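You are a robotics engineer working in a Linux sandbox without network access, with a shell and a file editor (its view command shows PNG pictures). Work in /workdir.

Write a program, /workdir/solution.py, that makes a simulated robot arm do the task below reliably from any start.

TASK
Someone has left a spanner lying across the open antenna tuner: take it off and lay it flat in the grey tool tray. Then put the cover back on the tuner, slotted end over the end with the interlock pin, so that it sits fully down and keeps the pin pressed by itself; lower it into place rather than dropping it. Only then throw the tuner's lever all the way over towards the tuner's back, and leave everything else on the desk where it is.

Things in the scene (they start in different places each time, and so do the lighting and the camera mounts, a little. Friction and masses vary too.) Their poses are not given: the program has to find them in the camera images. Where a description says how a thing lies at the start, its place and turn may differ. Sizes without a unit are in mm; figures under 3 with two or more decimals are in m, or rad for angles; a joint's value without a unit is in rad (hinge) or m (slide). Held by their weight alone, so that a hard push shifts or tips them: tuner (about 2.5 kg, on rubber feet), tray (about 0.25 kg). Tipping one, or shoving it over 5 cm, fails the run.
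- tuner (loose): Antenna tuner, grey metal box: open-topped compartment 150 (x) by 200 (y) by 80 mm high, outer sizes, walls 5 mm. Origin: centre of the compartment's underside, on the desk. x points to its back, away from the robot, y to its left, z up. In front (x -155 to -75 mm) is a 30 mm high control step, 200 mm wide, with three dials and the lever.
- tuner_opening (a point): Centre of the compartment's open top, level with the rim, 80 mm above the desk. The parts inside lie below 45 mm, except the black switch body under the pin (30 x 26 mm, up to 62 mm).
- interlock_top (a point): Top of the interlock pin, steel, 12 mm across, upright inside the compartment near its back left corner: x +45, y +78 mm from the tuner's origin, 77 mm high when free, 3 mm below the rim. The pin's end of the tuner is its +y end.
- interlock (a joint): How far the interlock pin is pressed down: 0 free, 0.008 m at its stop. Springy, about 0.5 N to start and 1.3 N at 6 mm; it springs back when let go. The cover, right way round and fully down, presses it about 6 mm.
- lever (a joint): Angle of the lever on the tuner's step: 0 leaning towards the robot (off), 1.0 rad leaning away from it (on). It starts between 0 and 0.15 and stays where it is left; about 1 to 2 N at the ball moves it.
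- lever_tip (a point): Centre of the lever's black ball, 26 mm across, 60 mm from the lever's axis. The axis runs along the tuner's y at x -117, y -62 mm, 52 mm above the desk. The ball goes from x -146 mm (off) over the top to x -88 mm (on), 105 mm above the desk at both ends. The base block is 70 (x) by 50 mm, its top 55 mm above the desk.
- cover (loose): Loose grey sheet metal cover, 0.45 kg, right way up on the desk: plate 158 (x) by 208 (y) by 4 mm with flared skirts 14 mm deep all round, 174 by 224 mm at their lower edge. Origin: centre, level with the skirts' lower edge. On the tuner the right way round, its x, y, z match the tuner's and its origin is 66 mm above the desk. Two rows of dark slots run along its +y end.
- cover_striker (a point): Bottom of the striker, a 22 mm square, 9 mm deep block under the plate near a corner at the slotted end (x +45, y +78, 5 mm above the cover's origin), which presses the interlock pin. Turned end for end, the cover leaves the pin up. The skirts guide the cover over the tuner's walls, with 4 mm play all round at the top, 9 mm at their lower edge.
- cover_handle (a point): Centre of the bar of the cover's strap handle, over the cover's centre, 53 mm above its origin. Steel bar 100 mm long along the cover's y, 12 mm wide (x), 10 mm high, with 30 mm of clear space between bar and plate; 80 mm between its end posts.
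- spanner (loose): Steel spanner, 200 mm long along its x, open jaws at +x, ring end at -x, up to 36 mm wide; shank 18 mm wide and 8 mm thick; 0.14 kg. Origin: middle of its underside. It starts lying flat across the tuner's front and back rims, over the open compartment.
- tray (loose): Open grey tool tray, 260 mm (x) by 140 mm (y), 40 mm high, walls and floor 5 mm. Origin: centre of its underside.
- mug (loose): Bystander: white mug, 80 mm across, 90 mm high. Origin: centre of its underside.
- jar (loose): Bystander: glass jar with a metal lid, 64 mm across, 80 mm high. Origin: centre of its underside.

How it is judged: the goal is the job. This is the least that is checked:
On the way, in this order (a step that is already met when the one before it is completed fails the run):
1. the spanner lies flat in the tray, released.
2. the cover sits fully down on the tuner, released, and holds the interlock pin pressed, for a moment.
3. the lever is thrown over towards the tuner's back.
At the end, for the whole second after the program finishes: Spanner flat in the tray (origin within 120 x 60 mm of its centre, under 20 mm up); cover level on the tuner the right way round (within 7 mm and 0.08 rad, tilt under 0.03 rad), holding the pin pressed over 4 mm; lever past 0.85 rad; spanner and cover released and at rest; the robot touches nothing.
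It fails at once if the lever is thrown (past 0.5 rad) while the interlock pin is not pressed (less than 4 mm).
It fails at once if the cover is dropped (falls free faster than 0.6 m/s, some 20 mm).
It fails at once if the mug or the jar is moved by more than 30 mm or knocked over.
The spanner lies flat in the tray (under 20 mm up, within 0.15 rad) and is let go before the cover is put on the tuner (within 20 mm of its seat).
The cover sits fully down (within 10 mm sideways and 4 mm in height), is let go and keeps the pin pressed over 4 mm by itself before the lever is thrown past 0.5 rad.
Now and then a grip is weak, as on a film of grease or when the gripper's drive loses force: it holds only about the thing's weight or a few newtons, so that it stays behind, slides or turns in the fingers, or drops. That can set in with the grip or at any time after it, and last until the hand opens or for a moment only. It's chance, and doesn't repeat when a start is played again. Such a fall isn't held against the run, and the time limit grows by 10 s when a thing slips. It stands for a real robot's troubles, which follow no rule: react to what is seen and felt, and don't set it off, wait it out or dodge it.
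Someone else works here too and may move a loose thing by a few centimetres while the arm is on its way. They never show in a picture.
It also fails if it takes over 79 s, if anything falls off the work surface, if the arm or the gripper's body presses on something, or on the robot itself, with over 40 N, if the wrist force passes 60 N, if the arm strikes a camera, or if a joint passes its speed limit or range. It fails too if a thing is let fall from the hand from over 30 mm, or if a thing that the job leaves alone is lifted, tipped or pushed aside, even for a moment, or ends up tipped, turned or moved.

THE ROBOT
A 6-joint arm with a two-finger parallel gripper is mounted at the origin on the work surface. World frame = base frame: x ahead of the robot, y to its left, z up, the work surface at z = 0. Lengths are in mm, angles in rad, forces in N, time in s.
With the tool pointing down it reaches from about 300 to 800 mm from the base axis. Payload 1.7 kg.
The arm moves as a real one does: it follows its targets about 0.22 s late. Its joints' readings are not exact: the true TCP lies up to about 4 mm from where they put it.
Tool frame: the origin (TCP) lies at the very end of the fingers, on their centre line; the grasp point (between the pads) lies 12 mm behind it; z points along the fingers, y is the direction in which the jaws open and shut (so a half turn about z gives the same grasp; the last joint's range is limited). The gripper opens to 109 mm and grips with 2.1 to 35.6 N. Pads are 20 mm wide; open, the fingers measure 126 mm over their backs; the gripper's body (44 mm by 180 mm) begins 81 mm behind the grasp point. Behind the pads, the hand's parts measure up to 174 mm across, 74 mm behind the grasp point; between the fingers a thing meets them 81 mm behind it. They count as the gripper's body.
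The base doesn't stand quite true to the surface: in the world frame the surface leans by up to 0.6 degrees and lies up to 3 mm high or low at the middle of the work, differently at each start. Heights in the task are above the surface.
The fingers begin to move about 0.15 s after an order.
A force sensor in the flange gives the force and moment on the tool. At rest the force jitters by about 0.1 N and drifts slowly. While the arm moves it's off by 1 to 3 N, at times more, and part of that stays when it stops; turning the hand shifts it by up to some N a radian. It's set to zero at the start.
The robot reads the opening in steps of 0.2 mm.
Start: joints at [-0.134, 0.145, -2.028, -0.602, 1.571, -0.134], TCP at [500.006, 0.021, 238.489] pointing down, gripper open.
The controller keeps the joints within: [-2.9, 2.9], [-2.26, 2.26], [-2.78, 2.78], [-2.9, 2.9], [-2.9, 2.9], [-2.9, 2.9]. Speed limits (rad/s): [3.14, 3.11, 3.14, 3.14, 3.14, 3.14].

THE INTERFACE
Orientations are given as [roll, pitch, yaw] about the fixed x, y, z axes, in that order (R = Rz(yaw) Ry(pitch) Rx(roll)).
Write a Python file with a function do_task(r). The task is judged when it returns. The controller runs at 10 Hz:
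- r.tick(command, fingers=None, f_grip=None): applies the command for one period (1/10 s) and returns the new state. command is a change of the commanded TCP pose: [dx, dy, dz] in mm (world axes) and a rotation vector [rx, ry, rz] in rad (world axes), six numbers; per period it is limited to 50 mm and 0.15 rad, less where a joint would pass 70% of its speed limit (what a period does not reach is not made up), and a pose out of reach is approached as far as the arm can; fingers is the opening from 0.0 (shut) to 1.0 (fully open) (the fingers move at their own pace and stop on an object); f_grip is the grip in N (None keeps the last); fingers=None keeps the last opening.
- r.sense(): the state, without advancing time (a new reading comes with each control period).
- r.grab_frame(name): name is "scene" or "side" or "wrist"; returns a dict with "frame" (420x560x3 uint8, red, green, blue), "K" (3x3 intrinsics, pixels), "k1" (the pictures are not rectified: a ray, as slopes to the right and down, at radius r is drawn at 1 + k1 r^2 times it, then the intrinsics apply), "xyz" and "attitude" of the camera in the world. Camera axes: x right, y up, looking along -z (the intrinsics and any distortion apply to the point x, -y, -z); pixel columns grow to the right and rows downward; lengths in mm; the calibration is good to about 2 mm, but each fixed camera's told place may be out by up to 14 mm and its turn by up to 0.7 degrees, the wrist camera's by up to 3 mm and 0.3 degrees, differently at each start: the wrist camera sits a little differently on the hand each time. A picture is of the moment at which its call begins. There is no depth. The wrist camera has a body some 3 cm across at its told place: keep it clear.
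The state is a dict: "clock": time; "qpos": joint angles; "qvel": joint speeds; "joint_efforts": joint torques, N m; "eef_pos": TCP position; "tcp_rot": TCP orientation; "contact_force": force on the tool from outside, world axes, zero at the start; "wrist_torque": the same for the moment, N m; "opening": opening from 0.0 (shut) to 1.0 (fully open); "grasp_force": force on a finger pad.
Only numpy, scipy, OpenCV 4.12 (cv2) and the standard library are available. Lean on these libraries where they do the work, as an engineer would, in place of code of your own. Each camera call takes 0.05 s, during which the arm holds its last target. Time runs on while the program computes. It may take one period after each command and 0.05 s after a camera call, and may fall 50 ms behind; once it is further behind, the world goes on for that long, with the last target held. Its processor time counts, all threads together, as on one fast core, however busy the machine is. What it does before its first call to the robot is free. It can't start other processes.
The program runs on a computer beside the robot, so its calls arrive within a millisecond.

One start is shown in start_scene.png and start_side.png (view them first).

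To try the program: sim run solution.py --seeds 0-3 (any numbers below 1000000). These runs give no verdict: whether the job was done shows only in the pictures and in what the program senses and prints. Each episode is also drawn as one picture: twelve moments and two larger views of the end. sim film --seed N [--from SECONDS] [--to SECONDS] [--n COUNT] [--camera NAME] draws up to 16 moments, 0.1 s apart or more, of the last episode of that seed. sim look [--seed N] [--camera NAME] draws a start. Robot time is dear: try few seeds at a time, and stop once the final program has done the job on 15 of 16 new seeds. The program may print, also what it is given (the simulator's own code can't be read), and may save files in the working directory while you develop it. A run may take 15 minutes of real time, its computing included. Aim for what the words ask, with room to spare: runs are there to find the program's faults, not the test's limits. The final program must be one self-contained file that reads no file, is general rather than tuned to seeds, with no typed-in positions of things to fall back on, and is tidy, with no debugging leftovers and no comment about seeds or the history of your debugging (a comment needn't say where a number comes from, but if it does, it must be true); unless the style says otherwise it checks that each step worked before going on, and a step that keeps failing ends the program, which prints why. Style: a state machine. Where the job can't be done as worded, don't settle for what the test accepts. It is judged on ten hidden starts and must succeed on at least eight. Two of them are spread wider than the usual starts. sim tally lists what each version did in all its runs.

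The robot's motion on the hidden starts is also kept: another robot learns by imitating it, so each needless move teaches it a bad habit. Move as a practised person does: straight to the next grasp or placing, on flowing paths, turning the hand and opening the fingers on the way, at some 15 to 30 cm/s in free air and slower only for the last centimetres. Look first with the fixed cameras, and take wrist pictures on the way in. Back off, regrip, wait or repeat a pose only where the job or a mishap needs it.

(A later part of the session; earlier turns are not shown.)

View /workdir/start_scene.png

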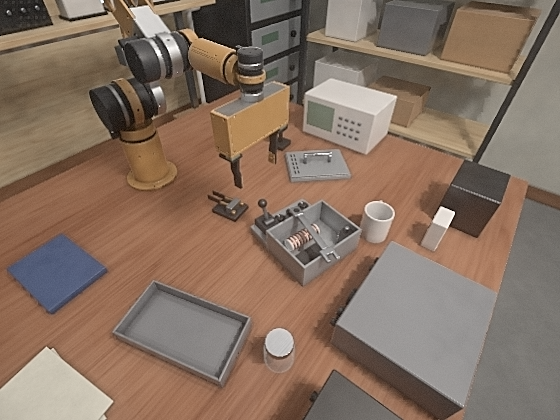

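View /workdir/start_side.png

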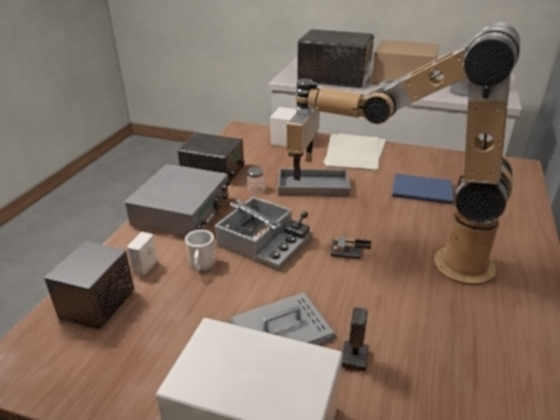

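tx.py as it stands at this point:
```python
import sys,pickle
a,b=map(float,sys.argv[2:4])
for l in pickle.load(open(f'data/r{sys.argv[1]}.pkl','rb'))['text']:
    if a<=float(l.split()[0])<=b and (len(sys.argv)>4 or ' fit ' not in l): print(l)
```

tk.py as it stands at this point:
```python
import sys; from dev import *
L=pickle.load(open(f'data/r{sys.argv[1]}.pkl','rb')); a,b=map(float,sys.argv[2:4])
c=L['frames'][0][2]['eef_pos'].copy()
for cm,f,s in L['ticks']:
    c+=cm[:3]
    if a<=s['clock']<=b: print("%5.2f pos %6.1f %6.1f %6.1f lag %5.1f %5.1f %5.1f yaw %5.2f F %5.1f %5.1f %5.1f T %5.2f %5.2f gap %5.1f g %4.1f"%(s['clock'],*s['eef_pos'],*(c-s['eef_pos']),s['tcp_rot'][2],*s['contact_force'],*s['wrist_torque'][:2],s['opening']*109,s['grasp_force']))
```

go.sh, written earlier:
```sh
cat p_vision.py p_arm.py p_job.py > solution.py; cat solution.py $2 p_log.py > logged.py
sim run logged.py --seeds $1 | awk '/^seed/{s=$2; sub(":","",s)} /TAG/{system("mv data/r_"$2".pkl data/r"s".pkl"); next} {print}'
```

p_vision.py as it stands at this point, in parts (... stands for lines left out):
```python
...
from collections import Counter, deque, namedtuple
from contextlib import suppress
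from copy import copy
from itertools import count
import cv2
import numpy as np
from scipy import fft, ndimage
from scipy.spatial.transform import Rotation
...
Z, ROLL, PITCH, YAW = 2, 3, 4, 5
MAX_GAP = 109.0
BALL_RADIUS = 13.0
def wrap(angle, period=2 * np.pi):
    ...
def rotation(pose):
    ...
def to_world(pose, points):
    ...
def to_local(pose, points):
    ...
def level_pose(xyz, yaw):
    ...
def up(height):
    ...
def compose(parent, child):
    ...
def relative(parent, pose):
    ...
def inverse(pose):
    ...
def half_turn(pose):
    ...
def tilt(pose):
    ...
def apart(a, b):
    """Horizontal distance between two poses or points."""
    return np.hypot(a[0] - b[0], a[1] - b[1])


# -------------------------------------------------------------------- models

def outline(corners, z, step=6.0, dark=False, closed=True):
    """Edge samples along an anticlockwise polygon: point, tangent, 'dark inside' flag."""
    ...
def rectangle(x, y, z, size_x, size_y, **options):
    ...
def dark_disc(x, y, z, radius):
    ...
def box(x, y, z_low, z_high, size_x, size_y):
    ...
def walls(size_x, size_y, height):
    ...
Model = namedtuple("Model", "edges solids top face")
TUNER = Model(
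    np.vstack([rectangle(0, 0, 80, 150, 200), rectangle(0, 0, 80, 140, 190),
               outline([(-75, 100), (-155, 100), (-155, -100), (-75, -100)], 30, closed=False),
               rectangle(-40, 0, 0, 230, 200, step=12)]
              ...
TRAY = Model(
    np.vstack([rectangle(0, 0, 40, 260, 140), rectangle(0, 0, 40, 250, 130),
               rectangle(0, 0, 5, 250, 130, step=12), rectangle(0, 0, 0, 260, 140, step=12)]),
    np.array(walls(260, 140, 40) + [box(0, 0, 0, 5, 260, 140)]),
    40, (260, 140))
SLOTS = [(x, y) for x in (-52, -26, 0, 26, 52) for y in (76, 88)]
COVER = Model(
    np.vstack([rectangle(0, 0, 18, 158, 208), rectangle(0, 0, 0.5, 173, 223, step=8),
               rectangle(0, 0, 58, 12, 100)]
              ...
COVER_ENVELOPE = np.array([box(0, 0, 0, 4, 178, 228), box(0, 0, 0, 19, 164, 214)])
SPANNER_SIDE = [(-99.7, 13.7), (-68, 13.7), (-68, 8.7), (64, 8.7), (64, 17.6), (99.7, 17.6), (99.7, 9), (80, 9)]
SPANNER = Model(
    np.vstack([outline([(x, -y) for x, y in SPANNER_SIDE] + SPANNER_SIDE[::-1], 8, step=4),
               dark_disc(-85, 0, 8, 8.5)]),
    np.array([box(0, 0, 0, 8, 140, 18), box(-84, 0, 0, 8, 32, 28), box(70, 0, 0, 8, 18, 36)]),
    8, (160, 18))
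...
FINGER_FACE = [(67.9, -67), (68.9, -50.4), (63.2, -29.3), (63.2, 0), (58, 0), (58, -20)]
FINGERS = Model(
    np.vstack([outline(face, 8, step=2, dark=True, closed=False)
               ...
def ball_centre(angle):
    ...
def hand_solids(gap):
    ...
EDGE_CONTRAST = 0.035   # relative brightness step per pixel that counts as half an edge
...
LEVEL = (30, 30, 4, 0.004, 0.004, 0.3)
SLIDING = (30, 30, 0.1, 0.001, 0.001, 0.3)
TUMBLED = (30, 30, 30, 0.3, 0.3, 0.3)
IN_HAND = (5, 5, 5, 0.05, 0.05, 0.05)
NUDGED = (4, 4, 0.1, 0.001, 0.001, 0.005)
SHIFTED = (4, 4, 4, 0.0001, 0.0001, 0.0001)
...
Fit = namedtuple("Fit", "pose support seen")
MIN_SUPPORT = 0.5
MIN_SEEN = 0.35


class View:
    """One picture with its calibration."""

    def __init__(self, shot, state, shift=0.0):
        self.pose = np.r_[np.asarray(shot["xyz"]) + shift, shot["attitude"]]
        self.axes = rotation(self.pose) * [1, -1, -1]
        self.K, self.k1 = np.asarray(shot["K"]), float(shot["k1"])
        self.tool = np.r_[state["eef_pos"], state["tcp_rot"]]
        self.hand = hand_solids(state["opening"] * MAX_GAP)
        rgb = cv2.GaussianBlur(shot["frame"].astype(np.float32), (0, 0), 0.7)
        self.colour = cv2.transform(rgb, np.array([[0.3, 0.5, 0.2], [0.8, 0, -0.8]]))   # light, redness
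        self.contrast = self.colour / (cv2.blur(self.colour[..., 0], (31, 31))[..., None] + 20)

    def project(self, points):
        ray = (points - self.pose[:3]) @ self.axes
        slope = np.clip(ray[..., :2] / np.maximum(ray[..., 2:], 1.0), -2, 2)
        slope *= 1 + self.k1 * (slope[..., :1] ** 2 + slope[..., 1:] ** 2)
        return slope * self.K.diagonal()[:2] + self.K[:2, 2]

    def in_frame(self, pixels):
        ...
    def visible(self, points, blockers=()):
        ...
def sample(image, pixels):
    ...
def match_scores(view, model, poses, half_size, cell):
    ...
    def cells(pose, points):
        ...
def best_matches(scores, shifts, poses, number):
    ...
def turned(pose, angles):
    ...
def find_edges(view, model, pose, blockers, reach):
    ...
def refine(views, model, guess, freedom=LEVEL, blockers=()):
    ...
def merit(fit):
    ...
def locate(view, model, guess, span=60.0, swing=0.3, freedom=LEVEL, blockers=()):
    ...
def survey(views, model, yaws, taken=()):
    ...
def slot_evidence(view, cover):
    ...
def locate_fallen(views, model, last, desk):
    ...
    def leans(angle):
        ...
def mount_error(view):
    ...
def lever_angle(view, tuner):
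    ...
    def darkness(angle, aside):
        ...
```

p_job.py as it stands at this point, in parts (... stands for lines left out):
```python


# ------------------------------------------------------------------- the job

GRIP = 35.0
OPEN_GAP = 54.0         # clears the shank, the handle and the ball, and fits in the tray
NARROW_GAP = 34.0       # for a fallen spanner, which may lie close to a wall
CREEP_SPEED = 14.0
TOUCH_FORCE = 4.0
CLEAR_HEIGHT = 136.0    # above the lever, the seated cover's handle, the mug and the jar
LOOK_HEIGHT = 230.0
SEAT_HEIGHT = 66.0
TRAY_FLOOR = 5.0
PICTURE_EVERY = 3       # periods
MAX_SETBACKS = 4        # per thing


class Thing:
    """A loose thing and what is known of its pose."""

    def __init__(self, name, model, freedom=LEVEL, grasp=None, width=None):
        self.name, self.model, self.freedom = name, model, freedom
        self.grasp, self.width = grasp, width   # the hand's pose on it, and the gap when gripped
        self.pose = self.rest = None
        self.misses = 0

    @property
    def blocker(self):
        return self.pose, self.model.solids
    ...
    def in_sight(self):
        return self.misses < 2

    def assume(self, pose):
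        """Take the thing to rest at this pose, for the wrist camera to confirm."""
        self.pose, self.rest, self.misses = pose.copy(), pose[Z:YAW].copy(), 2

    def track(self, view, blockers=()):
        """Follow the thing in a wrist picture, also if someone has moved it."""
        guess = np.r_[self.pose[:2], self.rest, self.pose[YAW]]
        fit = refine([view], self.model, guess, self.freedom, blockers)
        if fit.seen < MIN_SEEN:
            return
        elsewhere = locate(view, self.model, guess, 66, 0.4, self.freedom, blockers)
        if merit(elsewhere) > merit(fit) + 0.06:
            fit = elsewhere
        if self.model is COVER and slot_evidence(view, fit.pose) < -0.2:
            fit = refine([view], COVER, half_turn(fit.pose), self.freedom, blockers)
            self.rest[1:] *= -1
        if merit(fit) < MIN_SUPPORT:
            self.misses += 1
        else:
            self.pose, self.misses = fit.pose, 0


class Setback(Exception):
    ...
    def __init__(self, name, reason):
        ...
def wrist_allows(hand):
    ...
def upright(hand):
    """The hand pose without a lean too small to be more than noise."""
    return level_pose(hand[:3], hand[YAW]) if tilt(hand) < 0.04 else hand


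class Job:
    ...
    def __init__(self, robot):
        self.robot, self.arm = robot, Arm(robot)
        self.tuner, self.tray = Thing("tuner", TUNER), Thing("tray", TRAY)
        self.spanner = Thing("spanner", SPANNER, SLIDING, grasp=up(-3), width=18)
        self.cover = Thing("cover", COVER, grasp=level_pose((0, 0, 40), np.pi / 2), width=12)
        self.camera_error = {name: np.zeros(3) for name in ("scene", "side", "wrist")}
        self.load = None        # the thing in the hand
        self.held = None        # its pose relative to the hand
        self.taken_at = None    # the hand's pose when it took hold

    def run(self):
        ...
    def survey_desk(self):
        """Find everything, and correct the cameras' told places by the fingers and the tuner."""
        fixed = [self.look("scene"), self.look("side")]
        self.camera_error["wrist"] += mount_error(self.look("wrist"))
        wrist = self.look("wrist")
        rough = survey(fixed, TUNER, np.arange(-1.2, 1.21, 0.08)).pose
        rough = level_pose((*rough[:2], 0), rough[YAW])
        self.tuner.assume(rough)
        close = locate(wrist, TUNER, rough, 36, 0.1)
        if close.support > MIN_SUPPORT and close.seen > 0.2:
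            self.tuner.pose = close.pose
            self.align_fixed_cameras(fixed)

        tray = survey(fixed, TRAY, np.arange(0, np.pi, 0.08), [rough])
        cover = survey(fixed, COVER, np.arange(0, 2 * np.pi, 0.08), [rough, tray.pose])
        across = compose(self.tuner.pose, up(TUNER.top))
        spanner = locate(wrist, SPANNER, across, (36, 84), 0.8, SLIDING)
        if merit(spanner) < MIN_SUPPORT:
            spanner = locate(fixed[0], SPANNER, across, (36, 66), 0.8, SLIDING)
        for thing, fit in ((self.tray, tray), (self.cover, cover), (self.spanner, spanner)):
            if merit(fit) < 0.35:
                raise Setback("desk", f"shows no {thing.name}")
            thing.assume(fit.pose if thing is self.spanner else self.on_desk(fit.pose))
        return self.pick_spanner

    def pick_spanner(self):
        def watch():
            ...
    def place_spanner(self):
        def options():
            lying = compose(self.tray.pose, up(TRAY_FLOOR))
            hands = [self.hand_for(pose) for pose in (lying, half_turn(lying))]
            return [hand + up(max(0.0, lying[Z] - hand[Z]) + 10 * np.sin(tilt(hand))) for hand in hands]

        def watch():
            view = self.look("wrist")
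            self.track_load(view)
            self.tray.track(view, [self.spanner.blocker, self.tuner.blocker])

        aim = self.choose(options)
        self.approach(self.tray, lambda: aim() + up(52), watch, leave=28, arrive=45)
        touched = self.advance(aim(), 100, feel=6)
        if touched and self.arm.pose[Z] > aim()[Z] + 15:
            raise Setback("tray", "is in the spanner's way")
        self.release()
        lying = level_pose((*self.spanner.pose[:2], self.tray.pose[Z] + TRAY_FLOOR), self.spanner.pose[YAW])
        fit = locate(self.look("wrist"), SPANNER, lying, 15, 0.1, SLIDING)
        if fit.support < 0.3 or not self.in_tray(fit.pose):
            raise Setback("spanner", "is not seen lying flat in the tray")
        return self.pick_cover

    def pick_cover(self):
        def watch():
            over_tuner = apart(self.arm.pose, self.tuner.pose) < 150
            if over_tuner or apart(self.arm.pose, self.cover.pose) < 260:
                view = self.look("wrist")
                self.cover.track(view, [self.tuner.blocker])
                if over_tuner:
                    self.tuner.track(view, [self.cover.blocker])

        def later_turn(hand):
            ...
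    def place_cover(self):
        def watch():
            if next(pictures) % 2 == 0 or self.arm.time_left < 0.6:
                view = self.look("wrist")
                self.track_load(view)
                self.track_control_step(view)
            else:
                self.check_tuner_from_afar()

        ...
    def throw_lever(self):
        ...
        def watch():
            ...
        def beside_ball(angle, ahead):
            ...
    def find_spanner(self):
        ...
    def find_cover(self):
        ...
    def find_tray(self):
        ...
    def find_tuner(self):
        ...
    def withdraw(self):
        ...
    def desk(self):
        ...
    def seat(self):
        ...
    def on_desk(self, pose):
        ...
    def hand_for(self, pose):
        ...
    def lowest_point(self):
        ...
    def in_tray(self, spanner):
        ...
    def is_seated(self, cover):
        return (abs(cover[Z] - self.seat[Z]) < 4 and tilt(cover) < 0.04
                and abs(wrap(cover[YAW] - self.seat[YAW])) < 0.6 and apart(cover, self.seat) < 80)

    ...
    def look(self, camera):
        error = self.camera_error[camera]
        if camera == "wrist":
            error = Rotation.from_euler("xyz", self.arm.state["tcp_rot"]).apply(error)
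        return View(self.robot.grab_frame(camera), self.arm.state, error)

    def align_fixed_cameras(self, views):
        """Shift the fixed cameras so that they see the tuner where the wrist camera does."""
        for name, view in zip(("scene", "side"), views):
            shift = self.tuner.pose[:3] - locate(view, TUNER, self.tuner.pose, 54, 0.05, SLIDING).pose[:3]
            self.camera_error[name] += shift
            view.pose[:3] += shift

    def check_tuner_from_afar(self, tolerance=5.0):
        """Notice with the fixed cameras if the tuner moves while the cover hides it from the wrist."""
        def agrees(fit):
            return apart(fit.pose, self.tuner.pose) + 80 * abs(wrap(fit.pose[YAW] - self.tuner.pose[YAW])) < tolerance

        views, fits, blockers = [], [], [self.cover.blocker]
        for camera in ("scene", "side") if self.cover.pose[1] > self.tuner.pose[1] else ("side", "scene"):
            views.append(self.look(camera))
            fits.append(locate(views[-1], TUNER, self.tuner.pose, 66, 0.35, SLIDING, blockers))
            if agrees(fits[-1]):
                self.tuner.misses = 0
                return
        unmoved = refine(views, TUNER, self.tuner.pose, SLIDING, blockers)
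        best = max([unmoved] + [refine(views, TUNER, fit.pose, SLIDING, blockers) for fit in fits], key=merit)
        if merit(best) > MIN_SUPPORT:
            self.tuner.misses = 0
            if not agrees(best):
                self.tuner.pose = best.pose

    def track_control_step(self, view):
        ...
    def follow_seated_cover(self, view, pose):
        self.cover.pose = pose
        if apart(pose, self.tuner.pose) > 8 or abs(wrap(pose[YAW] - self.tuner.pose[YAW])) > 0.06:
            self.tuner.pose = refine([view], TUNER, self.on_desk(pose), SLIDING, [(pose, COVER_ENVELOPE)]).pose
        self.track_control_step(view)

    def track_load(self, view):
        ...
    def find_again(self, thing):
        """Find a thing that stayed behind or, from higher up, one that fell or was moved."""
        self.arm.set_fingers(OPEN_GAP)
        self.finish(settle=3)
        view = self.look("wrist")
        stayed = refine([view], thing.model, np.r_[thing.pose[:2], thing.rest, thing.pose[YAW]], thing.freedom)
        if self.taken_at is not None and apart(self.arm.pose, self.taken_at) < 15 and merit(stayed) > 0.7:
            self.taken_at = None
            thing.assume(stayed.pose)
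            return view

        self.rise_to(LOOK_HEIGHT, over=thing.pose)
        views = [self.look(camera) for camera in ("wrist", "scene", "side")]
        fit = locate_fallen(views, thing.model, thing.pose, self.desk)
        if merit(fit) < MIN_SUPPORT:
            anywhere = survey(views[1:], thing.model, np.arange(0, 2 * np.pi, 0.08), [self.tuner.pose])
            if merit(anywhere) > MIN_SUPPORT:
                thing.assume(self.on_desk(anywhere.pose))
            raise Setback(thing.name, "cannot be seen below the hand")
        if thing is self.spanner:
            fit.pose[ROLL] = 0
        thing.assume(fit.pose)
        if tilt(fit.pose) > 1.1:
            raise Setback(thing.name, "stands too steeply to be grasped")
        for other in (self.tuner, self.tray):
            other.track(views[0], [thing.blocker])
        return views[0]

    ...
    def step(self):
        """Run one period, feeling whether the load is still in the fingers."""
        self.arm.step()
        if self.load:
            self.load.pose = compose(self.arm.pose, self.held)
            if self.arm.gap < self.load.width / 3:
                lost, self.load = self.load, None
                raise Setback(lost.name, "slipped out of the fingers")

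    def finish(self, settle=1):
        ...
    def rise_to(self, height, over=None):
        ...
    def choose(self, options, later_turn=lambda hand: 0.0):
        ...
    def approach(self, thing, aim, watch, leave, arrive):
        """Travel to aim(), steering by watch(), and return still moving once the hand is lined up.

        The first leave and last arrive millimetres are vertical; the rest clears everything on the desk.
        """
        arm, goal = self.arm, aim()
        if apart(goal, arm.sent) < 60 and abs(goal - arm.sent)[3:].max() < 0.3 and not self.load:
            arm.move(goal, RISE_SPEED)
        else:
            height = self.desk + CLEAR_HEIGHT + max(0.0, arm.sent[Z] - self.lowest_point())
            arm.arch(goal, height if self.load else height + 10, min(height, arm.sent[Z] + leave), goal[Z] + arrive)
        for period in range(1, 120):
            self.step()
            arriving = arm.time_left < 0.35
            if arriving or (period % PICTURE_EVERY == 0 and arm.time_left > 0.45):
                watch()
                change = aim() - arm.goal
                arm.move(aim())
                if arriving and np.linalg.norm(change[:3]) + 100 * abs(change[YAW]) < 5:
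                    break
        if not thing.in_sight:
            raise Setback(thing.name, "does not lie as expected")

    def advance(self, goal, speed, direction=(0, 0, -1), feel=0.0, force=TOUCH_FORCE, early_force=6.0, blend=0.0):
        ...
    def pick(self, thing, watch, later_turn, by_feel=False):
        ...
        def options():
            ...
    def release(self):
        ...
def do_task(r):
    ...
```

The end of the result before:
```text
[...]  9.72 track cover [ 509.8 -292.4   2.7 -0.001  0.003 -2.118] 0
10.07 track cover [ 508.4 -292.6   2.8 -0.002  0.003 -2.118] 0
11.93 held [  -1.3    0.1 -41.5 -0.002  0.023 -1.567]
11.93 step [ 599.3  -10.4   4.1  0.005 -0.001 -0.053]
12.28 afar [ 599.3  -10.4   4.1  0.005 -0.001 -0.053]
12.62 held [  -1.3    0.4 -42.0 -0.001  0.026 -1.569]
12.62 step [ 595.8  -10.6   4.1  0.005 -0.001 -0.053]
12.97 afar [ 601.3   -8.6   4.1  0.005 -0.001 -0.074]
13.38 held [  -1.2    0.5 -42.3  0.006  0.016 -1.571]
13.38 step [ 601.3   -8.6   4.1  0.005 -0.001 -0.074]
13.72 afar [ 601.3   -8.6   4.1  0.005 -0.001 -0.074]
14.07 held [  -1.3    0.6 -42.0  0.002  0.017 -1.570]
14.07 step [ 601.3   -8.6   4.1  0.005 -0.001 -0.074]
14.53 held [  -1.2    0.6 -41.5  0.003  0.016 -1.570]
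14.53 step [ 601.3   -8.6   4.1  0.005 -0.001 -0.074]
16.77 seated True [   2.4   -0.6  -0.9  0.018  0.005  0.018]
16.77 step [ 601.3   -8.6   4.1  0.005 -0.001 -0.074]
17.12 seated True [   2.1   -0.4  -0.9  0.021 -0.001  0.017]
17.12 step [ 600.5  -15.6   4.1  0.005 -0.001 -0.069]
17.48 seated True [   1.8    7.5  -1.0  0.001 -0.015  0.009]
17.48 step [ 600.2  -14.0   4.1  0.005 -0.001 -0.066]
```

```bash
cd /workdir; python3 tx.py 3 4 7.2 all; echo; python3 tx.py 1 0 99 | grep -v -E "spanner|tray"; echo; python3 tk.py 2 2.4 4.2; python3 tx.py 2 3.6 4.3 all;  python3 tk.py 2 16.5 18;  python3 tx.py 2 24 26 all; python3 tk.py 1 15.2 21
```

```text
 4.12       fit 1 spanner [ 558.4   31.7 132.7  0.007  0.018  0.024] 0.76 0.48
 4.12 held [  -0.7    0.0   1.7  0.000 -0.001 -0.000]
 4.12       fit 1 tray [ 554.2  282.8  -1.2  0.000  0.000  0.398] 0.28 0.23
 4.12 track tray [ 558.1  281.7  -1.2  0.000  0.000  0.382] 2
 4.47       fit 1 spanner [ 559.5  115.2 141.7  0.003  0.033  0.138] 0.72 0.48
 4.47 held [  -0.7    0.0   1.7  0.000 -0.001 -0.000]
 4.47       fit 1 tray [ 556.0  283.4  -0.7  0.001  0.000  0.376] 0.22 0.43
 4.47       fit 1 tray [ 544.6  310.1  -1.5 -0.000  0.000  0.386] 0.49 0.37
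 4.47       fit 1 tray [ 548.9  312.3  -1.9  0.001  0.001  0.385] 0.54 0.40
 4.47 track tray [ 548.9  312.3  -1.9  0.001  0.001  0.385] 0
 4.83       fit 1 spanner [ 559.2  203.3 140.0  0.003  0.002  0.263] 0.73 0.48
 4.83 held [  -0.7    0.0   1.7  0.000 -0.001 -0.000]
 4.83       fit 1 tray [ 546.4  310.3  -1.1  0.001 -0.001  0.383] 0.72 0.58
 4.83       fit 1 tray [ 546.4  310.3  -1.2  0.001 -0.001  0.383] 0.72 0.58
 4.83       fit 1 tray [ 533.7  304.9  -1.0  0.000 -0.000  0.384] 0.58 0.56
 4.83 track tray [ 546.4  310.3  -1.1  0.001 -0.001  0.383] 0
 5.17       fit 1 spanner [ 549.2  292.0 117.4  0.021  0.012  0.364] 0.78 0.48
 5.17 held [  -0.7    0.0   1.7  0.000 -0.001 -0.000]
 5.17       fit 1 tray [ 547.8  310.1  -1.0  0.000 -0.001  0.380] 0.68 0.47
 5.17       fit 1 tray [ 547.8  310.1  -1.0  0.000 -0.001  0.380] 0.68 0.47
 5.17       fit 1 tray [ 526.1  301.4  -1.0  0.000 -0.001  0.379] 0.56 0.48
 5.17 track tray [ 547.8  310.1  -1.0  0.000 -0.001  0.380] 0
 7.12       fit 1 spanner [ 550.7  308.9   4.0  0.000  0.000  0.405] 0.48 0.60
 7.12       fit 1 spanner [ 564.3  317.1   4.0 -0.000  0.000  0.379] 0.52 0.62

 0.94 track tuner [ 623.3   96.4   0.9 -0.000  0.002  0.283] 0
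 1.29 track tuner [ 623.7   95.6   0.7 -0.000 -0.000  0.283] 0
 1.54 track tuner [ 624.2   94.7   0.5 -0.001  0.001  0.283] 0
 3.39 held [  -0.7    0.0   1.6  0.000  0.004 -0.000]
 3.74 held [  -0.7    0.0   1.6  0.000  0.004 -0.000]
 4.09 held [  -0.7    0.0   1.6  0.000  0.004 -0.000]
 4.44 held [  -0.7    0.0   1.6  0.000  0.004 -0.000]
 4.79 held [  -0.7    0.0   1.6  0.000  0.004 -0.000]
 5.14 held [  -0.7    0.0   1.6  0.000  0.004 -0.000]
 5.39 held [  -0.7    0.0   1.6  0.000  0.004 -0.000]
 9.49 track cover [ 426.3  405.6   1.1  0.000  0.000 -1.610] 2
 9.49 track tuner [ 624.7   96.6   0.9 -0.000  0.000  0.283] 0
10.14 track cover [ 423.7  406.6   3.1 -0.000  0.000 -1.602] 0
10.49 track cover [ 424.9  407.3   3.1 -0.001 -0.002 -1.601] 0
10.84 track cover [ 426.1  407.8   3.3 -0.001 -0.002 -1.599] 0
12.69 held [  -0.5    0.0 -42.5 -0.010  0.003 -1.570]
12.69 step [ 624.7   96.6   0.9 -0.000  0.000  0.283]
13.04 afar [ 624.7   96.6   0.9 -0.000  0.000  0.283]
13.39 held [  -0.5    0.0 -42.7 -0.007  0.005 -1.569]
13.39 step [ 624.7   96.6   0.9 -0.000  0.000  0.283]
13.74 afar [ 624.7   96.6   0.9 -0.000  0.000  0.283]
14.09 held [  -0.5   -0.1 -43.1 -0.007  0.005 -1.570]
14.09 step [ 628.7   96.9   0.9 -0.000  0.000  0.285]
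14.44 afar [ 623.0   96.5   0.9 -0.000  0.000  0.270]
14.84 held [  -0.5    0.1 -42.3 -0.005  0.014 -1.570]
14.84 step [ 623.0   96.5   0.9 -0.000  0.000  0.270]
15.19 held [  -0.6    0.2 -41.7 -0.008  0.012 -1.570]
15.19 step [ 623.0   96.5   0.9 -0.000  0.000  0.270]
17.44 seated True [   2.2    0.3  -1.7  0.020  0.024  0.005]
17.44 step [ 623.0   96.5   0.9 -0.000  0.000  0.270]
17.79 seated True [   1.7    0.3  -1.4  0.016  0.008  0.001]
17.79 step [ 625.8   92.0   0.9 -0.000  0.000  0.273]
18.14 seated True [  -0.2    6.2  -0.5 -0.005  0.002 -0.004]
18.14 step [ 624.8   93.5   0.9 -0.000  0.000  0.275]

 2.41 pos  595.6   77.6   86.3 lag  -0.6   0.1  -8.7 yaw -0.46 F  -0.3  -0.8   0.5 T  0.00  0.02 gap  54.1 g  0.0
 2.51 pos  595.4   77.7   81.9 lag  -0.4   0.1  -4.5 yaw -0.46 F  -0.2  -0.7  -0.3 T  0.01 -0.01 gap  54.1 g  0.0
 2.61 pos  595.4   77.7   79.6 lag  -0.4   0.1  -2.3 yaw -0.46 F  -0.4  -0.9   0.1 T  0.01 -0.00 gap  54.1 g  0.0
 2.71 pos  595.5   77.7   79.0 lag  -0.5   0.1  -1.6 yaw -0.46 F  -0.3  -1.0   0.8 T -0.00  0.01 gap  50.6 g  0.0
 2.81 pos  595.6   77.7   78.8 lag  -0.7   0.1  -1.5 yaw -0.46 F   0.1  -1.3   1.2 T -0.00  0.02 gap  36.9 g  0.0
 2.91 pos  595.6   77.7   78.7 lag  -0.6   0.1  -1.3 yaw -0.46 F  -0.2  -0.9   0.4 T  0.00  0.01 gap  21.5 g  0.0
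 3.01 pos  595.6   77.7   78.6 lag  -0.6   0.1  -1.3 yaw -0.46 F  -0.2  -1.1   1.9 T  0.02  0.04 gap  17.7 g 35.0
 3.11 pos  595.6   77.6   78.6 lag  -0.6   0.1  -1.3 yaw -0.46 F   0.0  -1.2   1.6 T  0.02 -0.01 gap  17.7 g 35.0
 3.21 pos  595.6   77.7   78.5 lag  -0.6   0.1  -0.1 yaw -0.46 F   0.3  -1.2   1.3 T  0.04 -0.05 gap  17.9 g 10.7
 3.31 pos  595.6   77.7   78.5 lag  -0.6   0.1   6.7 yaw -0.46 F   0.4  -1.2   1.4 T  0.04 -0.04 gap  17.9 g 10.5
 3.41 pos  595.2   77.6   78.9 lag  -0.5   1.6  20.0 yaw -0.46 F   0.5  -0.5  -0.6 T  0.02 -0.05 gap  17.9 g 10.5
 3.56 pos  592.8   78.5   88.5 lag   0.4   8.7  27.1 yaw -0.46 F   0.2  -0.6  -0.7 T -0.04 -0.01 gap   9.5 g  0.0
 3.66 pos  593.0   81.8  100.5 lag  -3.0  22.6  28.5 yaw -0.45 F  -0.8  -2.0  -1.5 T -0.01 -0.03 gap   1.2 g  0.0
 3.76 pos  592.4   90.2  114.1 lag  -2.4  14.2  14.9 yaw -0.43 F  -1.0  -0.9   0.2 T  0.01 -0.01 gap   0.5 g  0.0
 3.86 pos  591.7   98.6  124.4 lag  -1.7   5.7   4.6 yaw -0.42 F  -0.2  -1.2   1.0 T  0.05 -0.01 gap   3.8 g  0.0
 3.96 pos  590.9  102.4  128.0 lag  -0.9   2.0   1.0 yaw -0.41 F  -0.4  -1.0  -0.1 T  0.03  0.01 gap  17.5 g  0.0
 4.11 pos  590.0  103.6  128.2 lag  -0.0   0.6   1.7 yaw -0.40 F   0.6  -1.2   0.2 T  0.01  0.02 gap  40.9 g  0.0
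 3.96       fit 1 spanner [ 593.3   77.8  80.3 -0.001 -0.003 -0.462] 0.78 0.58
16.57 pos  393.6 -366.9   39.3 lag  -0.5   0.1  -1.6 yaw -0.02 F   0.5  -0.3   0.7 T -0.02 -0.00 gap  50.6 g  0.0
16.67 pos  393.7 -367.0   39.2 lag  -0.6   0.2  -1.4 yaw -0.02 F   0.2  -0.2   0.1 T -0.00  0.01 gap  36.9 g  0.0
16.77 pos  393.7 -367.0   39.0 lag  -0.6   0.2  -1.3 yaw -0.02 F   0.2  -0.5   0.3 T  0.00  0.00 gap  21.5 g  0.0
16.87 pos  393.8 -366.9   38.9 lag  -0.7   0.1  -1.2 yaw -0.02 F  -0.5  -0.8   1.4 T  0.06  0.09 gap  11.8 g 35.0
16.97 pos  393.8 -366.9   38.9 lag  -0.7   0.1  -1.2 yaw -0.02 F  -1.0   0.2   2.7 T  0.27  0.20 gap  11.8 g 35.0
17.07 pos  393.8 -366.9   38.9 lag  -0.7   0.2  -0.3 yaw -0.02 F  -1.1   0.7   2.2 T  0.21  0.19 gap  11.8 g 35.0
17.17 pos  393.8 -366.9   38.9 lag  -0.7   0.1   5.3 yaw -0.02 F  -1.2   0.4   2.5 T  0.21  0.19 gap  11.8 g 35.0
17.27 pos  393.5 -366.5   39.1 lag  -0.3  -0.3  18.0 yaw -0.02 F   0.6  -1.0  -4.6 T -0.04 -0.05 gap  11.8 g 35.0
17.42 pos  392.7 -365.6   48.4 lag   0.5  -1.1  28.2 yaw -0.02 F   0.1  -0.2  -5.5 T  0.05  0.00 gap  11.4 g 35.0
17.52 pos  392.8 -365.6   60.3 lag   0.5  -1.0  38.5 yaw -0.02 F   0.3  -0.5  -0.6 T -0.01 -0.00 gap   2.8 g  0.0
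17.62 pos  392.3 -365.1   76.0 lag   0.9  -1.5  22.7 yaw -0.02 F   0.9  -0.7   0.1 T  0.03  0.02 gap   0.5 g  0.0
17.72 pos  393.5 -366.5   91.3 lag  -0.2  -0.1   7.5 yaw -0.02 F  -0.3  -0.6   0.0 T  0.01 -0.01 gap   3.8 g  0.0
17.82 pos  393.5 -366.6   96.9 lag  -0.3  -0.1   1.8 yaw -0.02 F   0.2  -0.5  -0.2 T  0.01  0.00 gap  17.5 g  0.0
17.97 pos  393.0 -366.1   97.4 lag   0.1  -0.5  -0.2 yaw -0.02 F   0.4  -0.6  -0.7 T  0.01  0.01 gap  40.9 g  0.0
24.87       fit 1 cover [ 594.3   77.3  66.3  0.025 -0.012 -0.233] 0.75 0.66
24.87 seated True [   2.5    1.3  -0.7  0.025 -0.012  0.000]
24.87       fit 1 tuner [ 593.4   75.9   1.1 -0.001 -0.003 -0.232] 0.60 0.20
24.87 step [ 593.4   75.9   1.1 -0.001 -0.003 -0.232]
25.22       fit 1 cover [ 594.1   77.3  67.0  0.018 -0.012 -0.233] 0.66 0.75
25.22 seated True [   0.4    1.5  -0.1  0.018 -0.012 -0.001]
25.22       fit 1 tuner [ 592.9   76.0   1.1 -0.001 -0.003 -0.231] 0.64 0.20
25.22 step [ 592.9   76.0   1.1 -0.001 -0.003 -0.231]
25.57       fit 1 cover [ 593.3   78.0  68.1  0.014  0.001 -0.232] 0.72 0.73
25.57 seated True [  -0.1    2.0   1.0  0.014  0.001 -0.000]
25.57       fit 1 tuner [ 592.1   76.8   1.1 -0.001 -0.003 -0.232] 0.69 0.20
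25.57 step [ 592.1   76.8   1.1 -0.001 -0.003 -0.232]
15.34 pos  617.5  102.9  160.2 lag   5.5  -5.8 -22.3 yaw  1.81 F   0.4   6.0  -5.2 T -0.02  0.04 gap  11.8 g 35.0
15.44 pos  621.8  100.7  152.9 lag   1.3  -3.6 -21.4 yaw  1.83 F   1.2   6.5  -2.7 T  0.04 -0.07 gap  11.8 g 35.0
15.54 pos  623.1   99.2  143.4 lag  -0.0  -2.1 -14.8 yaw  1.84 F   0.3   6.9  -4.7 T  0.02 -0.01 gap  11.8 g 35.0
15.64 pos  622.7   98.2  135.1 lag   0.4  -1.2  -9.7 yaw  1.84 F  -0.4   6.4  -5.1 T  0.02  0.03 gap  11.8 g 35.0
15.74 pos  623.1   97.7  130.6 lag  -0.1  -0.6  -8.4 yaw  1.84 F  -0.3   7.6  -4.5 T  0.02  0.01 gap  11.8 g 35.0
15.84 pos  623.6   97.4  127.4 lag  -0.5  -0.3  -8.4 yaw  1.84 F  -0.2   6.3  -4.4 T  0.03  0.01 gap  11.8 g 35.0
15.94 pos  623.7   97.2  124.0 lag  -0.6  -0.1  -8.0 yaw  1.84 F   0.6   6.3  -3.8 T  0.03  0.01 gap  11.8 g 35.0
16.04 pos  623.6   97.1  120.5 lag  -0.5  -0.0  -6.7 yaw  1.84 F  -0.5   6.4  -4.3 T  0.04  0.01 gap  11.8 g 35.0
16.14 pos  623.5   97.1  117.5 lag  -0.4   0.0  -5.4 yaw  1.84 F   0.1   6.1  -4.5 T  0.03  0.01 gap  11.8 g 35.0
16.24 pos  623.5   97.1  115.3 lag  -0.5   0.0  -4.5 yaw  1.84 F  -0.1   7.3  -3.2 T  0.09 -0.01 gap  11.8 g 35.0
16.34 pos  623.7   97.0  113.6 lag  -0.6   0.0  -4.3 yaw  1.84 F   0.2   6.4  -3.3 T  0.07  0.03 gap  11.8 g 35.0
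16.44 pos  623.7   97.0  112.1 lag  -0.7   0.0  -4.2 yaw  1.84 F  -0.0   6.6  -3.0 T  0.07  0.02 gap  11.8 g 35.0
16.54 pos  623.7   97.0  110.7 lag  -0.7   0.1  -4.2 yaw  1.84 F   0.1   6.6  -2.1 T  0.03 -0.04 gap  11.8 g 35.0
16.64 pos  624.2   97.0  109.8 lag  -1.1   0.1  -4.7 yaw  1.84 F   0.6   5.8   0.6 T -0.14  0.15 gap  11.8 g 35.0
16.74 pos  624.7   96.9  109.1 lag  -1.7   0.2  -5.4 yaw  1.84 F  -2.6   5.5   6.5 T -0.09  0.76 gap  11.8 g 35.0
16.84 pos  625.5   96.9  109.1 lag  -0.8  -0.0   1.5 yaw  1.84 F  -3.4   5.6  11.2 T -0.03  0.96 gap  11.8 g 35.0
16.94 pos  625.5   96.9  109.1 lag  -0.8  -0.0   1.5 yaw  1.84 F  -3.3   5.7  11.3 T -0.03  0.93 gap  11.8 g 35.0
17.04 pos  624.7   96.9  108.2 lag   0.0  -0.0   2.4 yaw  1.84 F  -0.0   6.7  -0.0 T  0.04  0.02 gap  15.1 g  0.0
17.14 pos  623.4   96.9  107.1 lag   1.3  -0.0   3.6 yaw  1.84 F   0.0   7.2   0.1 T  0.04  0.01 gap  28.8 g  0.0
17.24 pos  623.8   96.9  107.8 lag   0.9  -0.0   4.2 yaw  1.84 F   0.3   7.2  -0.3 T  0.05  0.00 gap  44.2 g  0.0
17.34 pos  624.4   96.9  109.8 lag   0.3  -0.1   9.9 yaw  1.84 F   0.5   6.3  -1.9 T  0.01 -0.01 gap  52.7 g  0.0
17.44 pos  624.4   96.9  113.5 lag  -1.0  -1.1  18.9 yaw  1.84 F   0.2   7.0  -0.8 T  0.04 -0.00 gap  53.9 g  0.0
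17.59 pos  624.4   96.1  126.2 lag  -7.7  -5.6  16.8 yaw  1.84 F   1.0   7.4  -0.2 T  0.03 -0.03 gap  53.9 g  0.0
17.69 pos  623.8   94.0  136.5 lag -21.0 -14.7  10.3 yaw  1.84 F   1.2   8.0  -0.6 T  0.05 -0.04 gap  54.1 g  0.0
17.79 pos  616.7   88.0  144.1 lag -33.8 -24.5   2.8 yaw  1.84 F   1.6   7.4   0.7 T  0.07 -0.05 gap  54.1 g  0.0
17.94 pos  595.3   72.2  147.4 lag -32.7 -28.7  -0.5 yaw  1.84 F   1.3   7.2  -0.4 T  0.03  0.00 gap  54.1 g  0.0
18.04 pos  581.7   59.7  148.6 lag -39.3 -35.9  -1.7 yaw  1.84 F   1.2   7.7  -0.2 T  0.07 -0.03 gap  54.1 g  0.0
18.14 pos  564.4   43.2  148.5 lag -40.9 -34.5  -3.9 yaw  1.84 F   1.2   6.8   0.2 T  0.03 -0.00 gap  54.1 g  0.0
18.29 pos  538.7   19.6  148.0 lag -28.0 -20.4  -8.9 yaw  1.84 F   0.8   6.2  -0.8 T -0.02  0.01 gap  54.1 g  0.0
18.39 pos  526.4    9.3  146.0 lag -21.3 -13.7 -11.9 yaw  1.84 F   1.5   6.8   0.4 T  0.02  0.01 gap  54.1 g  0.0
18.49 pos  516.2    1.9  141.7 lag -11.8  -6.8 -17.2 yaw  1.84 F  -0.6   7.3   0.7 T  0.01  0.03 gap  54.1 g  0.0
18.59 pos  510.8   -2.5  137.6 lag  -6.5  -2.5 -24.9 yaw  1.84 F   0.3   7.3   0.4 T  0.03  0.03 gap  54.1 g  0.0
18.69 pos  508.9   -4.5  130.6 lag  -4.6  -0.5 -27.5 yaw  1.84 F   0.5   6.5   1.1 T  0.04  0.01 gap  54.1 g  0.0
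18.79 pos  507.4   -5.1  120.0 lag  -3.1   0.2 -21.7 yaw  1.84 F   0.4   6.8   0.7 T  0.03 -0.00 gap  54.1 g  0.0
18.89 pos  506.5   -5.3  110.9 lag  -1.5   0.5 -13.3 yaw  1.85 F  -0.5   6.4   0.8 T  0.04  0.00 gap  54.1 g  0.0
18.99 pos  506.2   -5.3  104.8 lag   2.9   1.7  -7.2 yaw  1.85 F   0.2   6.6   0.3 T  0.05  0.00 gap  54.1 g  0.0
19.09 pos  505.9   -5.3  100.6 lag  11.7   4.1  -3.0 yaw  1.85 F   0.3   6.2   0.1 T  0.04  0.01 gap  54.1 g  0.0
19.19 pos  510.3   -4.9   99.4 lag  17.8   6.7  -1.8 yaw  1.84 F  -0.7   6.4  -0.4 T  0.02  0.04 gap  54.1 g  0.0
19.29 pos  519.8   -2.8  100.2 lag  18.9   7.6  -2.6 yaw  1.84 F  -4.8   6.7   5.2 T -0.15  1.31 gap  54.1 g  3.0
19.39 pos  529.1    0.2   99.8 lag  20.2   7.5  -2.2 yaw  1.85 F  -2.3   4.4   2.4 T -0.14  0.60 gap  54.1 g  1.4
19.49 pos  539.1    3.2   99.7 lag  19.5   7.2  -2.1 yaw  1.85 F  -2.1   5.9   2.5 T -0.07  0.39 gap  54.1 g  0.9
19.59 pos  549.1    6.0   99.6 lag  15.3   5.9  -2.0 yaw  1.85 F  -2.0   6.0   1.3 T -0.06  0.29 gap  54.1 g  0.7
19.69 pos  557.3    8.4   99.4 lag   9.5   4.2  -1.8 yaw  1.85 F  -1.9   5.1   1.5 T -0.12  0.21 gap  54.1 g  0.6
19.79 pos  562.6   10.3   98.8 lag   5.6   2.8  -1.2 yaw  1.85 F  -0.2   4.5   0.2 T -0.24  0.14 gap  54.1 g  0.5
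19.89 pos  565.6   11.6   98.4 lag   3.9   1.9  -0.8 yaw  1.85 F  -0.8   5.5  -0.9 T -0.23  0.13 gap  54.1 g  0.6
19.99 pos  567.5   12.5   98.2 lag   3.3   1.3  -0.6 yaw  1.85 F  -1.3   5.3  -1.2 T -0.14  0.18 gap  54.1 g  0.6
20.09 pos  569.2   13.2   98.1 lag   3.0   1.0  -0.6 yaw  1.85 F  -1.6   6.0  -2.2 T -0.08  0.20 gap  54.1 g  0.7
20.19 pos  570.8   13.7   98.2 lag   2.8   0.9  -0.6 yaw  1.85 F  -1.8   6.3  -1.3 T -0.05  0.23 gap  54.1 g  0.7
20.29 pos  571.6   13.9   97.9 lag   3.3   1.1  -0.3 yaw  1.85 F -10.9   4.3   5.0 T -0.47  2.25 gap  54.1 g  5.5
20.39 pos  572.0   13.9   97.6 lag  -1.9  -0.4   0.2 yaw  1.85 F -18.1   4.0  11.9 T -0.63  3.94 gap  54.3 g  9.3
20.49 pos  572.0   13.9   97.6 lag  -4.8  -1.3   0.3 yaw  1.85 F -17.8   4.1  11.6 T -0.62  3.85 gap  54.3 g  9.1
20.59 pos  571.1   14.1   97.0 lag  -8.5  -2.8   1.8 yaw  1.85 F  -1.3   4.6   2.3 T -0.23  0.37 gap  54.1 g  1.0
20.69 pos  567.9   14.6   96.5 lag  -5.4  -3.3   8.6 yaw  1.85 F  -0.1   6.1   0.7 T  0.05 -0.01 gap  54.1 g  0.0
20.79 pos  565.0   13.8   99.6 lag  -2.5  -2.5  19.0 yaw  1.85 F   0.1   7.2  -0.4 T  0.04  0.03 gap  54.1 g  0.0
20.89 pos  564.7   12.6  108.5 lag  -2.2  -1.3  28.5 yaw  1.85 F   0.3   5.4  -0.7 T  0.01 -0.03 gap  54.1 g  0.0
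20.99 pos  561.7   12.3  119.3 lag   0.8  -1.0  35.6 yaw  1.85 F   0.5   7.0  -1.7 T  0.02  0.01 gap  54.1 g  0.0
```

```bash
cd /workdir; cat > ed.py <<'E'
class Ed:
    def __init__(s,f): s.f=f; s.t=open(f).read()
    def __call__(s,a,b):
        assert a in s.t,a
        s.t=s.t.replace(a,b); open(s.f,'w').write(s.t)
E
python3 - <<'E'
from ed import Ed
R=Ed('p_vision.py')
R('''    def __init__(self, shot, state, shift=0.0):
        self.pose = np.r_[np.asarray(shot["xyz"]) + shift, shot["attitude"]]
        self.axes = rotation(self.pose) * [1, -1, -1]
''','''    def __init__(self, shot, state):
        self.pose = np.r_[shot["xyz"], shot["attitude"]]
        self.axes = rotation(self.pose) * [1, -1, -1]
''')
R('''    def project(self, points):''','''    def correct(self, correction):
        """Move the camera from its told place by a rigid motion of the world."""
        self.pose = compose(correction, self.pose)
        self.axes = rotation(correction) @ self.axes

    def project(self, points):''')
R=Ed('p_job.py')
R('''        self.camera_error = {name: np.zeros(3) for name in ("scene", "side", "wrist")}
''','''        self.corrections = {"scene": np.zeros(6), "side": np.zeros(6)}
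        self.mount_error = np.zeros(3)
''')
R('self.camera_error["wrist"] +=','self.mount_error +=')
R('''        error = self.camera_error[camera]
        if camera == "wrist":
            error = Rotation.from_euler("xyz", self.arm.state["tcp_rot"]).apply(error)
        return View(self.robot.grab_frame(camera), self.arm.state, error)
''','''        view = View(self.robot.grab_frame(camera), self.arm.state)
        if camera == "wrist":
            view.correct(level_pose(rotation(view.tool) @ self.mount_error, 0))
        else:
            view.correct(self.corrections[camera])
        return view
''')
R('''"""Shift the fixed''','''"""Correct the fixed''')
R('''            shift = self.tuner.pose[:3] - locate(view, TUNER, self.tuner.pose, 54, 0.05, SLIDING).pose[:3]
            self.camera_error[name] += shift
            view.pose[:3] += shift
''','''            seen = locate(view, TUNER, self.tuner.pose, 54, 0.05, SLIDING)
            correction = compose(self.on_desk(self.tuner.pose), inverse(self.on_desk(seen.pose)))
            self.corrections[name] = compose(correction, self.corrections[name])
            view.correct(correction)
''')
R('''    def track(self, view, blockers=()):
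        """Follow the thing in a wrist picture, also if someone has moved it."""''','''    def track(self, view, blockers, tolerance=0.0):
        """Follow the thing in a wrist picture, also if someone has moved it. Smaller changes than tolerance are ignored."""''')
R('''        else:
            self.pose, self.misses = fit.pose, 0
''','''            return
        self.misses = 0
        if displacement(fit.pose, self.pose) >= tolerance:
            self.pose = fit.pose
''')
R("self.tuner.track(view, [self.cover.blocker])","self.tuner.track(view, [self.cover.blocker], MOVED)")
R("other.track(views[0], [thing.blocker])","other.track(views[0], [thing.blocker], MOVED)")
R("PICTURE_EVERY =","MOVED = 8.0             # a distant view must differ by this much to overrule a close one\nPICTURE_EVERY =")
R("tolerance=5.0","tolerance=MOVED")
R('''        def agrees(fit):
            return apart(fit.pose, self.tuner.pose) + 80 * abs(wrap(fit.pose[YAW] - self.tuner.pose[YAW])) < tolerance
''','''        def agrees(fit):
            return displacement(fit.pose, self.tuner.pose) < tolerance
''')
R('''                self.track_load(view)
                self.track_control_step(view)
''','''                self.track_load(view)
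                if apart(self.arm.pose, self.tuner.pose) < 50:
                    self.track_control_step(view)
''')
R("apart(pose, self.tuner.pose) > 8 or abs(wrap(pose[YAW] - self.tuner.pose[YAW])) > 0.06","displacement(pose, self.tuner.pose) > MOVED")
R("lying, 15, 0.1","lying, 6, 0.1")
R("CREEP_SPEED = 14.0","CREEP_SPEED = 11.0")
R("tilt(hand) < 0.04","tilt(hand) < 0.05"); R("< 4 and tilt(cover) < 0.04","< 4.5 and tilt(cover) < 0.045")
R('''            if self.arm.gap < self.load.width / 3:
''','''            closing_on_air = self.arm.gap < self.load.width - 4 and self.arm.state["grasp_force"] < 0.5
            if closing_on_air or self.arm.gap < 3:
''')
R('''        stayed = refine([view], thing.model, np.r_[thing.pose[:2], thing.rest, thing.pose[YAW]], thing.freedom)
        if self.taken_at is not None and apart(self.arm.pose, self.taken_at) < 15 and merit(stayed) > 0.7:
            self.taken_at = None
            thing.assume(stayed.pose)
            return view
''','''        taken_at, self.taken_at = self.taken_at, None
        if taken_at is not None and apart(thing.pose, taken_at) < 20:
            before = np.r_[thing.pose[:2], thing.rest, thing.pose[YAW]]
            stayed = locate(view, thing.model, before, 21, 0.15, thing.freedom)
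            if merit(stayed) > 0.65:
                thing.assume(stayed.pose)
                return view
''')
R=Ed('p_vision.py')
R('''    return np.hypot(a[0] - b[0], a[1] - b[1])
''','''    return np.hypot(a[0] - b[0], a[1] - b[1])


def displacement(a, b):
    """Roughly how far a thing's edges move between two poses on the desk."""
    return apart(a, b) + 80 * abs(wrap(a[YAW] - b[YAW]))
''')
E
cat > p_drop.py <<'E'


# development only: let go of each thing once, part of the way through its carry
def _inject():
    o=Job.step; S={}
    def step(j):
        if j.load and j.load.name in WHICH:
            n=j.load.name; goal=(j.tray if n=='spanner' else j.tuner).pose
            if n not in S: S[n]=np.random.default_rng(int(abs(j.taken_at[0]*j.taken_at[1])/300)).uniform(*WHICH[n])
            if S[n] is not None and apart(j.arm.pose,j.taken_at)>S[n]*apart(goal,j.taken_at):
                print('INJECT',n,'%.2f'%S[n]); S[n]=None
                j.arm.set_fingers(j.load.width+3,GRIP); j.arm.step(); j.arm.step(); j.arm.set_fingers(0,GRIP)
        o(j)
    Job.step=step
_inject()
E
echo "WHICH={'spanner':(0.0,0.3)}" | cat p_drop.py - > d1.py; echo "WHICH={'cover':(0.15,0.8)}" | cat p_drop.py - > d2.py
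bash go.sh 4-5 d1.py; bash go.sh 6-7 d2.py
```

```text
seed 4: stopped at 0.00 s: the program stopped with an error, or used up its computing time (0.0 s)
  peaks (forces smoothed over 0.04 s; joint_speed as a share of its limit): {'wrist_N': 0.0, 'joint_speed': 0.0}
  printed:
    Traceback (most recent call last):
      File "/workdir/logged.py", line 994
        if arriving or (period % MOVED = 8.0             # a distant view must differ by this much to overrule a close one
                        ^^^^^^^^^^^^^^
    SyntaxError: cannot assign to expression here. Maybe you meant '==' instead of '='?
seed 5: stopped at 0.00 s: the program stopped with an error, or used up its computing time (0.0 s)
  peaks (forces smoothed over 0.04 s; joint_speed as a share of its limit): {'wrist_N': 0.0, 'joint_speed': 0.0}
  printed:
    Traceback (most recent call last):
      File "/workdir/logged.py", line 994
        if arriving or (period % MOVED = 8.0             # a distant view must differ by this much to overrule a close one
                        ^^^^^^^^^^^^^^
    SyntaxError: cannot assign to expression here. Maybe you meant '==' instead of '='?
2 run
seed 6: stopped at 0.00 s: the program stopped with an error, or used up its computing time (0.0 s)
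  peaks (forces smoothed over 0.04 s; joint_speed as a share of its limit): {'wrist_N': 0.0, 'joint_speed': 0.0}
  printed:
    Traceback (most recent call last):
      File "/workdir/logged.py", line 994
        if arriving or (period % MOVED = 8.0             # a distant view must differ by this much to overrule a close one
                        ^^^^^^^^^^^^^^
    SyntaxError: cannot assign to expression here. Maybe you meant '==' instead of '='?
seed 7: stopped at 0.00 s: the program stopped with an error, or used up its computing time (0.0 s)
  peaks (forces smoothed over 0.04 s; joint_speed as a share of its limit): {'wrist_N': 0.0, 'joint_speed': 0.0}
  printed:
    Traceback (most recent call last):
      File "/workdir/logged.py", line 994
        if arriving or (period % MOVED = 8.0             # a distant view must differ by this much to overrule a close one
                        ^^^^^^^^^^^^^^
    SyntaxError: cannot assign to expression here. Maybe you meant '==' instead of '='?
2 run
```

```bash
cd /workdir; python3 - <<'E'
from ed import Ed
R=Ed('p_job.py')
R("period % MOVED = 8.0             # a distant view must differ by this much to overrule a close one\nPICTURE_EVERY ==","period % PICTURE_EVERY ==")
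E
sed -i 's/assert a in s.t,a/assert s.t.count(a)==1,(s.t.count(a),a)/' ed.py; sed -i '1a python3 -m py_compile logged.py || exit 1' go.sh
bash go.sh 4-5 d1.py; bash go.sh 6-7 d2.py
```

```text
seed 4: ran (30.52 s, 0.97 s of it while the program computed)
  peaks (forces smoothed over 0.04 s; joint_speed as a share of its limit): {'wrist_N': 34.22, 'joint_speed': 0.35}
  printed:
    INJECT spanner 0.28
     4.83 SETBACK [ 512.7 -153.8 141.4 -0.001  0.000 -0.199] gap 1.6
    place_spanner: the spanner slipped out of the fingers
     6.28 fallen [ 527.4  -90.7   0.2 -0.134  0.053 -0.328] 0.90 0.89
     6.28 in_tray False [ -45.4 -205.5  -3.7  0.002  0.055  2.901]
    10.22 touch True [ 0.2  0.4 -2.8]
    14.27 touch True [ 1.6 -1.  -3.5]
    14.57 in_tray True [  -1.7    2.0   5.0  0.000 -0.001 -3.138]
    24.07 touch True [ 2.1  0.  -1.6]
    28.02 touch True [ 5.  -1.   0.3]
    29.02 lever 1.08 cover [   1.7    1.7  -3.4 -0.014 -0.022 -0.004] [1, 1, 1]
    Done: spanner in the tray, cover seated, lever thrown.
seed 5: ran (28.88 s, 0.88 s of it while the program computed)
  peaks (forces smoothed over 0.04 s; joint_speed as a share of its limit): {'wrist_N': 37.76, 'joint_speed': 0.29}
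  printed:
    INJECT spanner 0.16
     4.65 SETBACK [ 583.0  213.4 137.6 -0.001  0.000  0.031] gap 4.5
    place_spanner: the spanner slipped out of the fingers
     6.10 fallen [ 597.6  168.5  -2.2 -0.140  0.048 -0.074] 0.91 0.99
     6.10 in_tray False [  -0.7 -189.8  -2.5  0.000  0.048 -0.354]
     9.98 touch True [ 0.6  0.  -3.6]
    13.88 touch True [ 2.1  0.8 -2.6]
    14.18 in_tray True [   0.6    7.6   5.0  0.000  0.000 -0.009]
    22.93 touch True [ 2.  -0.3  1.8]
    26.38 touch True [-0.5 -0.   0.3]
    27.38 lever 1.02 cover [   3.1    1.2   0.5  0.004  0.009 -0.002] [1, 1, 1]
    Done: spanner in the tray, cover seated, lever thrown.
seed 4 drawn, picture: /workdir/pics/film_39_4.png
seed 5 drawn, picture: /workdir/pics/film_39_5.png
2 run
seed 6: ran (24.89 s, 3.99 s of it while the program computed)
  peaks (forces smoothed over 0.04 s; joint_speed as a share of its limit): {'wrist_N': 8.66, 'joint_speed': 0.28}
  printed:
     7.05 touch True [2.4 1.1 3.6]
     7.35 in_tray True [   2.9   -0.5   5.0 -0.001 -0.000  0.010]
    INJECT cover 0.50
    14.90 SETBACK [ 599.5  -60.1 181.7 -0.007 -0.001  1.476] gap 0.7
    place_cover: the cover slipped out of the fingers
    16.25 fallen [ 614.4  -41.3  41.6  0.018  0.143 -0.055] 0.47 0.91
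    16.25 SETBACK [ 599.6  -60.1 231.6  0.000 -0.002  1.508] gap 54.1
    find_cover: the cover cannot be seen below the hand
    18.21 fallen [ 614.3  -41.3  41.5  0.020  0.144 -0.055] 0.46 0.91
    18.21 SETBACK [ 599.7  -60.5 233.8 -0.000 -0.002  1.508] gap 54.1
    find_cover: the cover cannot be seen below the hand
    20.08 fallen [ 614.3  -41.2  41.2  0.017  0.142 -0.056] 0.47 0.91
    20.08 SETBACK [ 599.7  -60.5 233.7 -0.000 -0.002  1.508] gap 54.1
    find_cover: the cover cannot be seen below the hand
    21.90 fallen [ 614.3  -41.3  41.5  0.020  0.143 -0.055] 0.46 0.91
    21.90 SETBACK [ 599.7  -60.6 233.7 -0.000 -0.002  1.508] gap 54.1
    find_cover: the cover cannot be seen below the hand
    Giving up after 5 tries: the cover cannot be seen below the hand.
seed 7: ran (29.24 s, 1.29 s of it while the program computed)
  peaks (forces smoothed over 0.04 s; joint_speed as a share of its limit): {'wrist_N': 16.85, 'joint_speed': 0.5}
  printed:
     7.80 touch True [ 1.4 -0.7 -1.5]
     8.10 in_tray True [   1.6    5.1   5.0 -0.000 -0.000 -0.000]
    INJECT cover 0.64
    16.00 SETBACK [ 624.6  128.1 173.3  0.003  0.001  1.367] gap 0.7
    place_cover: the cover slipped out of the fingers
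    17.45 fallen [ 602.0  162.4  79.5 -0.054 -0.126 -0.397] 0.75 0.82
    23.29 touch True [1.7 0.1 0.2]
    26.74 touch True [-0.7  0.3  0.2]
    27.74 lever 0.98 cover [  -0.4    2.0  -0.2 -0.003 -0.028 -0.006] [0, 1, 1, 1]
    Done: spanner in the tray, cover seated, lever thrown.
seed 6 drawn, picture: /workdir/pics/film_41_6.png
seed 7 drawn, picture: /workdir/pics/film_41_7.png
2 run
```

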